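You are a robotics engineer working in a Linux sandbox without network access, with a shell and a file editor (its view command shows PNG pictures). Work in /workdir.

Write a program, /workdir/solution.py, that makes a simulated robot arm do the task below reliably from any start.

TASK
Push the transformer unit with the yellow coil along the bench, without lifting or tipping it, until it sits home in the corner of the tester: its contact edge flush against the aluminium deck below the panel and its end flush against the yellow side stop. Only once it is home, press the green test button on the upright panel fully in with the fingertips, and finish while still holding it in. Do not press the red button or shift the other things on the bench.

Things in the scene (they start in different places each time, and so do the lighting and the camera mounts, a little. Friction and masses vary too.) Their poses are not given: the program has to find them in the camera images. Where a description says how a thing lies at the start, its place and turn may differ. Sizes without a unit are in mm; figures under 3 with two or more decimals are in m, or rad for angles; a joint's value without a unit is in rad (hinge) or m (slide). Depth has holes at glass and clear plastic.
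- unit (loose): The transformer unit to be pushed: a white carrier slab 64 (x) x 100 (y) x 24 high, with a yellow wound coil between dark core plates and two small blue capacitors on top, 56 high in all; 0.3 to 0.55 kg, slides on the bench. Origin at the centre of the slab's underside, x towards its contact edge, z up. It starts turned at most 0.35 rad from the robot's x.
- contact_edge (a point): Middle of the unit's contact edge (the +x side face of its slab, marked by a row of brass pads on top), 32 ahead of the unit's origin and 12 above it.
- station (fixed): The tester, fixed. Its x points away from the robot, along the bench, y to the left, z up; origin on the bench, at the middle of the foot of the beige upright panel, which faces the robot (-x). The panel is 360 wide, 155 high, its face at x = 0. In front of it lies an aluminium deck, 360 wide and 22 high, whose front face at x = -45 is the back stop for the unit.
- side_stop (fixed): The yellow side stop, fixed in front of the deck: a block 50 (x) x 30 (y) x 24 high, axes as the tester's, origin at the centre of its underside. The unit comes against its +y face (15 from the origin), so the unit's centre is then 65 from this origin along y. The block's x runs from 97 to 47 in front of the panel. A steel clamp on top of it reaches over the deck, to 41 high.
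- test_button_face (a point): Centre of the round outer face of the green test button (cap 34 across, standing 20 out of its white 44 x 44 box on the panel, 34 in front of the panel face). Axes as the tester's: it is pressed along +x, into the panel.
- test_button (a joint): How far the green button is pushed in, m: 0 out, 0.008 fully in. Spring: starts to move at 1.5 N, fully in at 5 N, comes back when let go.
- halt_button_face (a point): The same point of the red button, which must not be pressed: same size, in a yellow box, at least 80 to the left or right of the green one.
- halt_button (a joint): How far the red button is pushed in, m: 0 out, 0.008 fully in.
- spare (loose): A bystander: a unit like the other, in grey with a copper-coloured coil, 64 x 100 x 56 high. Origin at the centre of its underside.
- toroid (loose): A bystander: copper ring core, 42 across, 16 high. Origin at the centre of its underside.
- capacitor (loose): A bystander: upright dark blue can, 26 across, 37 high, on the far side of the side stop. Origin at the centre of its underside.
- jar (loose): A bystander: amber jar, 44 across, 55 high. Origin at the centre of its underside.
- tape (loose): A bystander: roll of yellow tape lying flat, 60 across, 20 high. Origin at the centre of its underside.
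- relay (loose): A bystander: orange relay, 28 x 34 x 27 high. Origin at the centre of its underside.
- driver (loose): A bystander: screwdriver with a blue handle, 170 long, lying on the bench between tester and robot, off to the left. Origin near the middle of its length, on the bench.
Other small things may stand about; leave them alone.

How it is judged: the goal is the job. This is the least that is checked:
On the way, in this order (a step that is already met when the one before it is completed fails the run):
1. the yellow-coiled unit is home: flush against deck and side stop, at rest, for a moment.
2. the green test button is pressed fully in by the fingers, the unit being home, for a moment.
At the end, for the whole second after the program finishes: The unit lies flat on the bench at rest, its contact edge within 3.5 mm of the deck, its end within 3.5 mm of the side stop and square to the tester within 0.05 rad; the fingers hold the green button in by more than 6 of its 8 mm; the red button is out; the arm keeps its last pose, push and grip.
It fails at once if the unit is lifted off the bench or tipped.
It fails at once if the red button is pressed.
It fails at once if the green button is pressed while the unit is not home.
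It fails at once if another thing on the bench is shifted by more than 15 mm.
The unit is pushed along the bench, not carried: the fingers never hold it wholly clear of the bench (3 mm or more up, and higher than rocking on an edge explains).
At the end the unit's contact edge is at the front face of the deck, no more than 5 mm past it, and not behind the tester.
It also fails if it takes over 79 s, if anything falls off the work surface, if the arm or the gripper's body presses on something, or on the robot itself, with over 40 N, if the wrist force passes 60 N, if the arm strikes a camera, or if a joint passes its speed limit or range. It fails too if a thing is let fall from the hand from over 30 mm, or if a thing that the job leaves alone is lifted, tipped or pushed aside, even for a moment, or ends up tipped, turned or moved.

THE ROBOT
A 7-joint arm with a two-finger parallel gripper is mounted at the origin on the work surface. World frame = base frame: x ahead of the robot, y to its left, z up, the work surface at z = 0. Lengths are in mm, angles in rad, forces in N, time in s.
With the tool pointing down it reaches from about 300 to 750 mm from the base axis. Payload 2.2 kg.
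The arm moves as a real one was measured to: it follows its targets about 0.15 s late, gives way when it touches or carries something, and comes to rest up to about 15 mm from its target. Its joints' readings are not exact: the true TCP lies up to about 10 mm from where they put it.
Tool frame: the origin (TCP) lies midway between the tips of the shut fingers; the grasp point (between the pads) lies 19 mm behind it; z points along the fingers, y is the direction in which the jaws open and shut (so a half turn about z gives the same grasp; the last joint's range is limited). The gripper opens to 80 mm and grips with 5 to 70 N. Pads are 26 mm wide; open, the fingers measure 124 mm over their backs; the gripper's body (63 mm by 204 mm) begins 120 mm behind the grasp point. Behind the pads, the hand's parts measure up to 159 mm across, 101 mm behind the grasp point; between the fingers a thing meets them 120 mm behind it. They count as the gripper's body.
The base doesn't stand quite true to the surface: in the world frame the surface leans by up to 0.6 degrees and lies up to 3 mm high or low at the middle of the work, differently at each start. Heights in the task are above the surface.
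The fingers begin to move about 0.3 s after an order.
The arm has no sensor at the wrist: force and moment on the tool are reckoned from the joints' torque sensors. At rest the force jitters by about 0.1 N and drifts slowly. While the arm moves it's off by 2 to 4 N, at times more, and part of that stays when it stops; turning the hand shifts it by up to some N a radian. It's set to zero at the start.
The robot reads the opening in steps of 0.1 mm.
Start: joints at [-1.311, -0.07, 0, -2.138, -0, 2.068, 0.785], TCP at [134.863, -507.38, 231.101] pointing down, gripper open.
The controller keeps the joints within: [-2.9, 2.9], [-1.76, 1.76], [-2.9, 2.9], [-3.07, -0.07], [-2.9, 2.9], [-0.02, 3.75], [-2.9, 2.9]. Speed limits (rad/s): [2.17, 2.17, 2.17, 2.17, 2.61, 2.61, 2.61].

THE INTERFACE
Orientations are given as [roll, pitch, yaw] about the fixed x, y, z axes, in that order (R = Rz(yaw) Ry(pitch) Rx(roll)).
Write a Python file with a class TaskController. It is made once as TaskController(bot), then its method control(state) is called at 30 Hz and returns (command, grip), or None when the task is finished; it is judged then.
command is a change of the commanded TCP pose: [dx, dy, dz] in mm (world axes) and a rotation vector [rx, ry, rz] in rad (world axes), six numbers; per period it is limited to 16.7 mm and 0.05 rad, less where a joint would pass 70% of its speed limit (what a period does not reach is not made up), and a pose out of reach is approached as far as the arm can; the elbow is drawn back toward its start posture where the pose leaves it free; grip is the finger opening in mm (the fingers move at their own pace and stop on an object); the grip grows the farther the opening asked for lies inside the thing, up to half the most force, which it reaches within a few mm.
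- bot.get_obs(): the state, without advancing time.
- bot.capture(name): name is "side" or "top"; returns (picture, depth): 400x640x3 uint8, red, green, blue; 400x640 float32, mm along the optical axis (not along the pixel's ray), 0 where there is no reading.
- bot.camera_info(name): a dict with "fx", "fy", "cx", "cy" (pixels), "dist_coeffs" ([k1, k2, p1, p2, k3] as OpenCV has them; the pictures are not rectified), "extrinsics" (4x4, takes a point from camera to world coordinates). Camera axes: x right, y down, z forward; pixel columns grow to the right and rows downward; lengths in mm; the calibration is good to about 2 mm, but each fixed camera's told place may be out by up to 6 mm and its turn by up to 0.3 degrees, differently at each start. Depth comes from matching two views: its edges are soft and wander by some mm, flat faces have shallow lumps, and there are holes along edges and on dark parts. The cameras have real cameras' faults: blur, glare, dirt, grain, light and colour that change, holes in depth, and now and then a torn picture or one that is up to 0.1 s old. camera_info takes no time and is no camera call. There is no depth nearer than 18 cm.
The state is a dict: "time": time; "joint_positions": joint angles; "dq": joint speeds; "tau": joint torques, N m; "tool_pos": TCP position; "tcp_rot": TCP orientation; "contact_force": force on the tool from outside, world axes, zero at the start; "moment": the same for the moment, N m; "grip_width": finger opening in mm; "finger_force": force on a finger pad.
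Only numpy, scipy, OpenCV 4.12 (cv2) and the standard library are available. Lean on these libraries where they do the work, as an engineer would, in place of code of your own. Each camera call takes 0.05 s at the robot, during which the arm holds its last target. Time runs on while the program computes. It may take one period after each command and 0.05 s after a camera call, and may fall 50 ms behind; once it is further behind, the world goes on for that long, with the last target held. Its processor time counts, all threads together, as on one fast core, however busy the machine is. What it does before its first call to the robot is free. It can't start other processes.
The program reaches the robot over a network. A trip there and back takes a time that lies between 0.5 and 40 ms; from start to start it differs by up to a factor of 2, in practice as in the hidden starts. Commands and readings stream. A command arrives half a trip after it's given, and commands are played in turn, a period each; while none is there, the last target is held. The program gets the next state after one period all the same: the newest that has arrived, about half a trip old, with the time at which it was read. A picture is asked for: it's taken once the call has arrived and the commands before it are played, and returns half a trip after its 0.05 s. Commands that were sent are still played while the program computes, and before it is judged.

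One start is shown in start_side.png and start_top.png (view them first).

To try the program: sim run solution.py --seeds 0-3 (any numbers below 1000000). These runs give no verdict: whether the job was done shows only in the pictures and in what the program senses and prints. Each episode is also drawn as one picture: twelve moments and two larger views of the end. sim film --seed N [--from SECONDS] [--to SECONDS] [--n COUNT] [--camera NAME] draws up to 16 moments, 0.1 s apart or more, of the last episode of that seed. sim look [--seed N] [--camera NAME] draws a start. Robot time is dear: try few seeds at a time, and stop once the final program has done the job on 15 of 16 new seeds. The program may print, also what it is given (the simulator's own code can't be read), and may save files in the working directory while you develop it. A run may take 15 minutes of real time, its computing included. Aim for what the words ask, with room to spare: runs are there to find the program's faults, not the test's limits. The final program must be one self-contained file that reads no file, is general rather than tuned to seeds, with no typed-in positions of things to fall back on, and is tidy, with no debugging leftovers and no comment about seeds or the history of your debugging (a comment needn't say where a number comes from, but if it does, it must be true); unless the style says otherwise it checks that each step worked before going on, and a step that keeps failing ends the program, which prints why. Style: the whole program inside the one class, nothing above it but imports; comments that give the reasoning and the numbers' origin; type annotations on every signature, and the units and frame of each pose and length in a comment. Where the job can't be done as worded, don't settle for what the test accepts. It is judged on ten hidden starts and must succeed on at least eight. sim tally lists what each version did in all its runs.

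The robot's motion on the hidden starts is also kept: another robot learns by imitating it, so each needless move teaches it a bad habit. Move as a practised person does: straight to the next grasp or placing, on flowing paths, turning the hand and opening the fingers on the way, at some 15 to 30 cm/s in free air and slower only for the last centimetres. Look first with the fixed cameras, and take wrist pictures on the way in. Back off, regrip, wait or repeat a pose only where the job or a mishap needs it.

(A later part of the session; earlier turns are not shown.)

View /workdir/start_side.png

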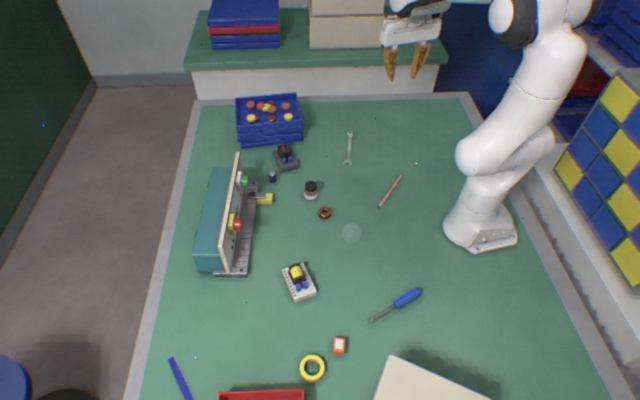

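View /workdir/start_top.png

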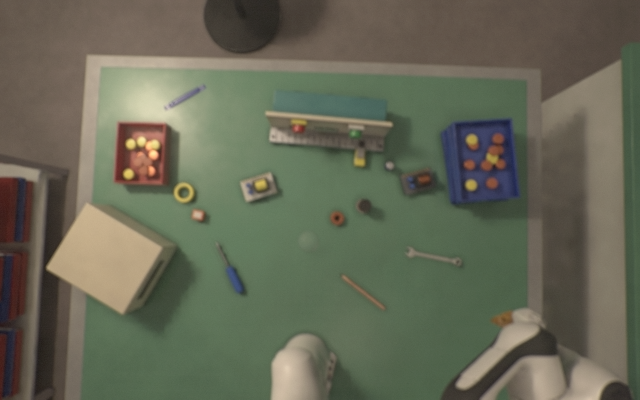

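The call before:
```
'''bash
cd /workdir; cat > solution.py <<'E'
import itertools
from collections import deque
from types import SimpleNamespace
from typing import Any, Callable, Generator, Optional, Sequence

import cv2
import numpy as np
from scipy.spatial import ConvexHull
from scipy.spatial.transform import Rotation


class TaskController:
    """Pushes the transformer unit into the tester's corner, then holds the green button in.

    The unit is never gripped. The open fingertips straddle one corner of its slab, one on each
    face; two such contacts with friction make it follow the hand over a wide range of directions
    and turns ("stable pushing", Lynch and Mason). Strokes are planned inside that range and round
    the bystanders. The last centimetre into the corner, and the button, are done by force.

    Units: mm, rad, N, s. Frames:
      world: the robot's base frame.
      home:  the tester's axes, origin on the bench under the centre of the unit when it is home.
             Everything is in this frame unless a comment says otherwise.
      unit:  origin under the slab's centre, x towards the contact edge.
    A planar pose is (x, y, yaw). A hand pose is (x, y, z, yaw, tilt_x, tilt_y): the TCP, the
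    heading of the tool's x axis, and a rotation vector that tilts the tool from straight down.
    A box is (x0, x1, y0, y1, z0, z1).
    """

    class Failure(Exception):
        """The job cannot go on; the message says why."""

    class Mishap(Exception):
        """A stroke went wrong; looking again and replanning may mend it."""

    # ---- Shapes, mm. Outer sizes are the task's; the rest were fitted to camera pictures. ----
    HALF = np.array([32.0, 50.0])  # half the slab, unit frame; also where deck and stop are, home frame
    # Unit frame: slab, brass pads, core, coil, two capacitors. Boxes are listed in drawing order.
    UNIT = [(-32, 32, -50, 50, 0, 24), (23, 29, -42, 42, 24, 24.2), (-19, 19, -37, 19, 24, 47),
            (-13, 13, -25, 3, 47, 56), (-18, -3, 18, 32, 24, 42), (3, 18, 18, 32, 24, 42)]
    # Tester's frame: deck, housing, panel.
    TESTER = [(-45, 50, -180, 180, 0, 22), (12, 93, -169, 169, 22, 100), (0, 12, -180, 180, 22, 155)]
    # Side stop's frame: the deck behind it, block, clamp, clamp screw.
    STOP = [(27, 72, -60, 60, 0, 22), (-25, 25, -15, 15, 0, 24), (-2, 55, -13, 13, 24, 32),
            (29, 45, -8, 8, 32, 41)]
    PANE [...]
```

View /workdir/plan.png

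```text
0 0.08 0.30 0.01 [-117.17   85.14    0.54] btn [ 74.81 130.69] d [-2.52 -0.15  0.  ] [0.91, 0.92] cost 38 [((-1, 1), 77, array([-10.,  25.,   0.]))]
1 0.08 0.30 0.01 [-72.66 337.6    0.18] btn [-70.4  121.83] d [2.66 2.44 0.01] [0.89, 0.9] cost 76 [((-1, 1), 61, array([-10.,  25.,   0.]))]
2 0.08 0.24 0.02 [-178.12  280.11    0.32] btn [-93.77 126.86] d [2.18 2.93 0.  ] [0.86, 0.94] cost 183 [((-1, 1), 61, array([-10.,  25.,   0.]))]
3 0.08 0.26 0.02 [-108.94  301.68   -0.18] btn [ 81.69 122.67] d [-0.53  1.38  0.  ] [0.86, 0.92] cost 26 [((-1, 1), 77, array([-10.,  25.,   0.]))]
4 0.08 0.28 0.01 [-43.38 350.7    0.11] btn [ 91.7  126.76] d [ 1.03  0.07 -0.02] [0.93, 0.9] cost 69 [((-1, 1), 74, array([-10.,  25.,   0.]))]
5 0.08 0.28 0.02 [-164.38  188.67   -0.05] btn [ 44.03 123.57] d [ 1.55  0.25 -0.01] [0.86, 0.86] cost 32 [((-1, 1), 73, array([-10.,  25.,   0.]))]
6 0.08 0.30 0.02 [-17.35 277.14  -0.64] btn [-51.8  125.88] d [ 0.25 -1.31  0.01] [0.92, 0.88] cost 38 [((-1, 1), 77, array([-10.,  25.,   0.]))]
7 0.08 0.25 0.01 [-46.   295.37   0.28] btn [-84.96 123.47] d [ 2.64 -3.01  0.01] [0.87, 0.84] cost 127 [((-1, 1), 74, array([-10.,  25.,   0.]))]
8 0.08 0.31 0.01 [-75.29  81.93  -0.13] btn [ 46.51 126.14] d [ 0.24  0.06 -0.02] [0.95, 0.91] cost 25 [((-1, 1), 73, array([-10.,  25.,   0.]))]
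9 0.08 0.32 0.01 [-51.21  97.96  -0.29] btn [-97.53 122.84] d [-0.57 -0.38 -0.01] [0.87, 0.92] cost 22 [((-1, 1), 73, array([-10.,  25.,   0.]))]
10 0.08 0.30 0.02 [-63.84 223.41  -0.17] btn [ 66.79 127.12] d [-0.18  0.37  0.01] [0.9, 0.91] cost 29 [((-1, 1), 77, array([-10.,  25.,   0.]))]
11 0.08 0.32 0.67 [-148.79  368.78    0.31] btn [ 96.55 124.98] d [-0.99  2.5   0.01] [0.94, 0.91] cost 282 [((-1, 1), 77, array([-10.,  85.,   0.])), ((0, 1), 0, array([ 6., 10.,  0.]))]
12 0.07 0.28 0.01 [-80.25 256.7    0.68] btn [-68.88 123.39] d [ 2.67  3.55 -0.01] [0.88, 0.75] cost 159 [((-1, 1), 74, array([-10.,  25.,   0.]))]
13 0.07 0.35 1.01 [ 65.27 311.06  -0.23] btn [ 92.07 123.53] d [-4.66 -0.71  0.01] [0.89, 0.93] cost 582 [((1, 1), 74, array([-55., 240.,   0.])), ((-1, 1), 77, array([-10., 110.,   0.])), ((0, 1), 0, array([ 6., 10.,  0.]))]
14 0.07 0.26 0.44 [156.74 310.26   0.07] btn [-98.96 125.4 ] d [-2.43  1.55  0.01] [0.93, 0.68] cost 515 [((1, 1), 74, array([-55.  , 290.  ,   0.07])), ((-1, 1), 61, array([-10.,  25.,   0.]))]
15 0.07 0.23 0.88 [-65.43 380.27   0.3 ] btn [ 70.6  125.02] d [ 1.22 -0.87  0.01] [0.94, 0.87] cost 376 [((-1, 1), 74, array([-10., 110.,   0.])), ((0, 1), 0, array([ 6., 10.,  0.]))]
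16 0.07 0.29 0.02 [-175.32  302.94    0.24] btn [-59.53 130.41] d [1.26 0.35 0.01] [0.94, 0.81] cost 153 [((-1, 1), 74, array([-10.,  25.,   0.]))]
17 0.08 0.29 0.02 [-55.57 144.52   0.27] btn [-64.4  127.48] d [2.54 0.36 0.01] [0.89, 0.95] cost 56 [((-1, 1), 74, array([-10.,  25.,   0.]))]
18 0.07 0.23 0.01 [-129.52   33.58   -0.34] btn [-62.1  119.27] d [-2.48  2.06 -0.  ] [0.93, 0.81] cost 92 [((-1, 1), 73, array([-10.,  25.,   0.]))]
19 0.07 0.37 0.01 [-53.6   50.07  -0.3 ] btn [-74.84 133.22] d [-0.22  0.54  0.01] [0.95, 0.83] cost 25 [((-1, 1), 73, array([-10.,  25.,   0.]))]
a bystander lies in the unit's home place; the job can't be done without shifting it
20 0.07 0.24 0.00 [-106.33  330.3     0.14] btn [-85.18 125.39] d [ 1.66 -0.56  0.  ] [0.96, 0.87] cost -347 []
21 0.07 0.30 0.01 [-63.3   65.98  -0.24] btn [ 97.01 124.26] d [-1.81  0.38  0.  ] [0.9, 0.89] cost 24 [((-1, 1), 73, array([-10.,  25.,   0.]))]
22 0.08 0.25 0.02 [-169.65  203.6    -0.02] btn [-101.03  121.86] d [ 1.64 -2.01  0.  ] [0.85, 0.87] cost 59 [((-1, 1), 73, array([-10.,  25.,   0.]))]
23 0.09 0.34 0.01 [-151.56  -20.11    0.08] btn [-78.57 127.07] d [ 1.47 -1.48  0.01] [0.89, 0.86] cost 194 [((-1, 1), 77, array([-10.,  25.,   0.]))]
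24 0.08 0.31 0.02 [-114.23  191.79   -0.6 ] btn [ 83.27 122.77] d [-1.7   3.01  0.01] [0.89, 0.94] cost 22 [((-1, 1), 73, array([-10.,  25.,   0.]))]
25 0.08 0.27 0.02 [-48.38 157.72  -0.26] btn [ 45.86 121.25] d [-1.81  3.34 -0.01] [0.9, 0.82] cost 257 [((-1, 1), 73, array([-10., 110.,   0.])), ((0, 1), 0, array([ 6., 10.,  0.]))]
26 0.09 0.35 0.02 [-139.04  196.56    0.47] btn [-82.52 122.02] d [5.28 3.22 0.  ] [0.91, 0.78] cost 39 [((-1, 1), 77, array([-10.,  25.,   0.]))]
27 0.08 0.35 0.24 [-149.04  -53.82   -0.63] btn [-90.97 127.78] d [-3.41 -0.72  0.01] [0.83, 0.84] cost 315 [((-1, -1), 74, array([-55.,  40.,   0.])), ((-1, 1), 77, array([-10.,  25.,   0.]))]
28 0.07 0.29 0.02 [-161.21  217.8     0.6 ] btn [ 72.3  128.83] d [0.26 1.96 0.  ] [0.89, 0.84] cost 51 [((-1, 1), 61, array([-10.,  25.,   0.]))]
29 0.08 0.29 0.01 [-140.65   88.03   -0.51] btn [ 39.7 125.2] d [-1.05  0.88 -0.  ] [0.89, 0.93] cost 33 [((-1, 1), 73, array([-10.,  25.,   0.]))]
30 0.08 0.33 0.29 [ 24.64 282.66   0.52] btn [ 63.38 124.54] d [ 2.33  5.08 -0.01] [0.9, 0.78] cost 368 [((1, 1), 77, array([-105.  ,  140.  ,    0.26])), ((-1, 1), 77, array([-10.,  25.,   0.]))]
31 0.07 0.38 0.01 [-137.1   105.41   -0.39] btn [-43.01 126.87] d [-2.53 -0.22 -0.01] [0.89, 0.8] cost 27 [((-1, 1), 73, array([-10.,  25.,   0.]))]
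```

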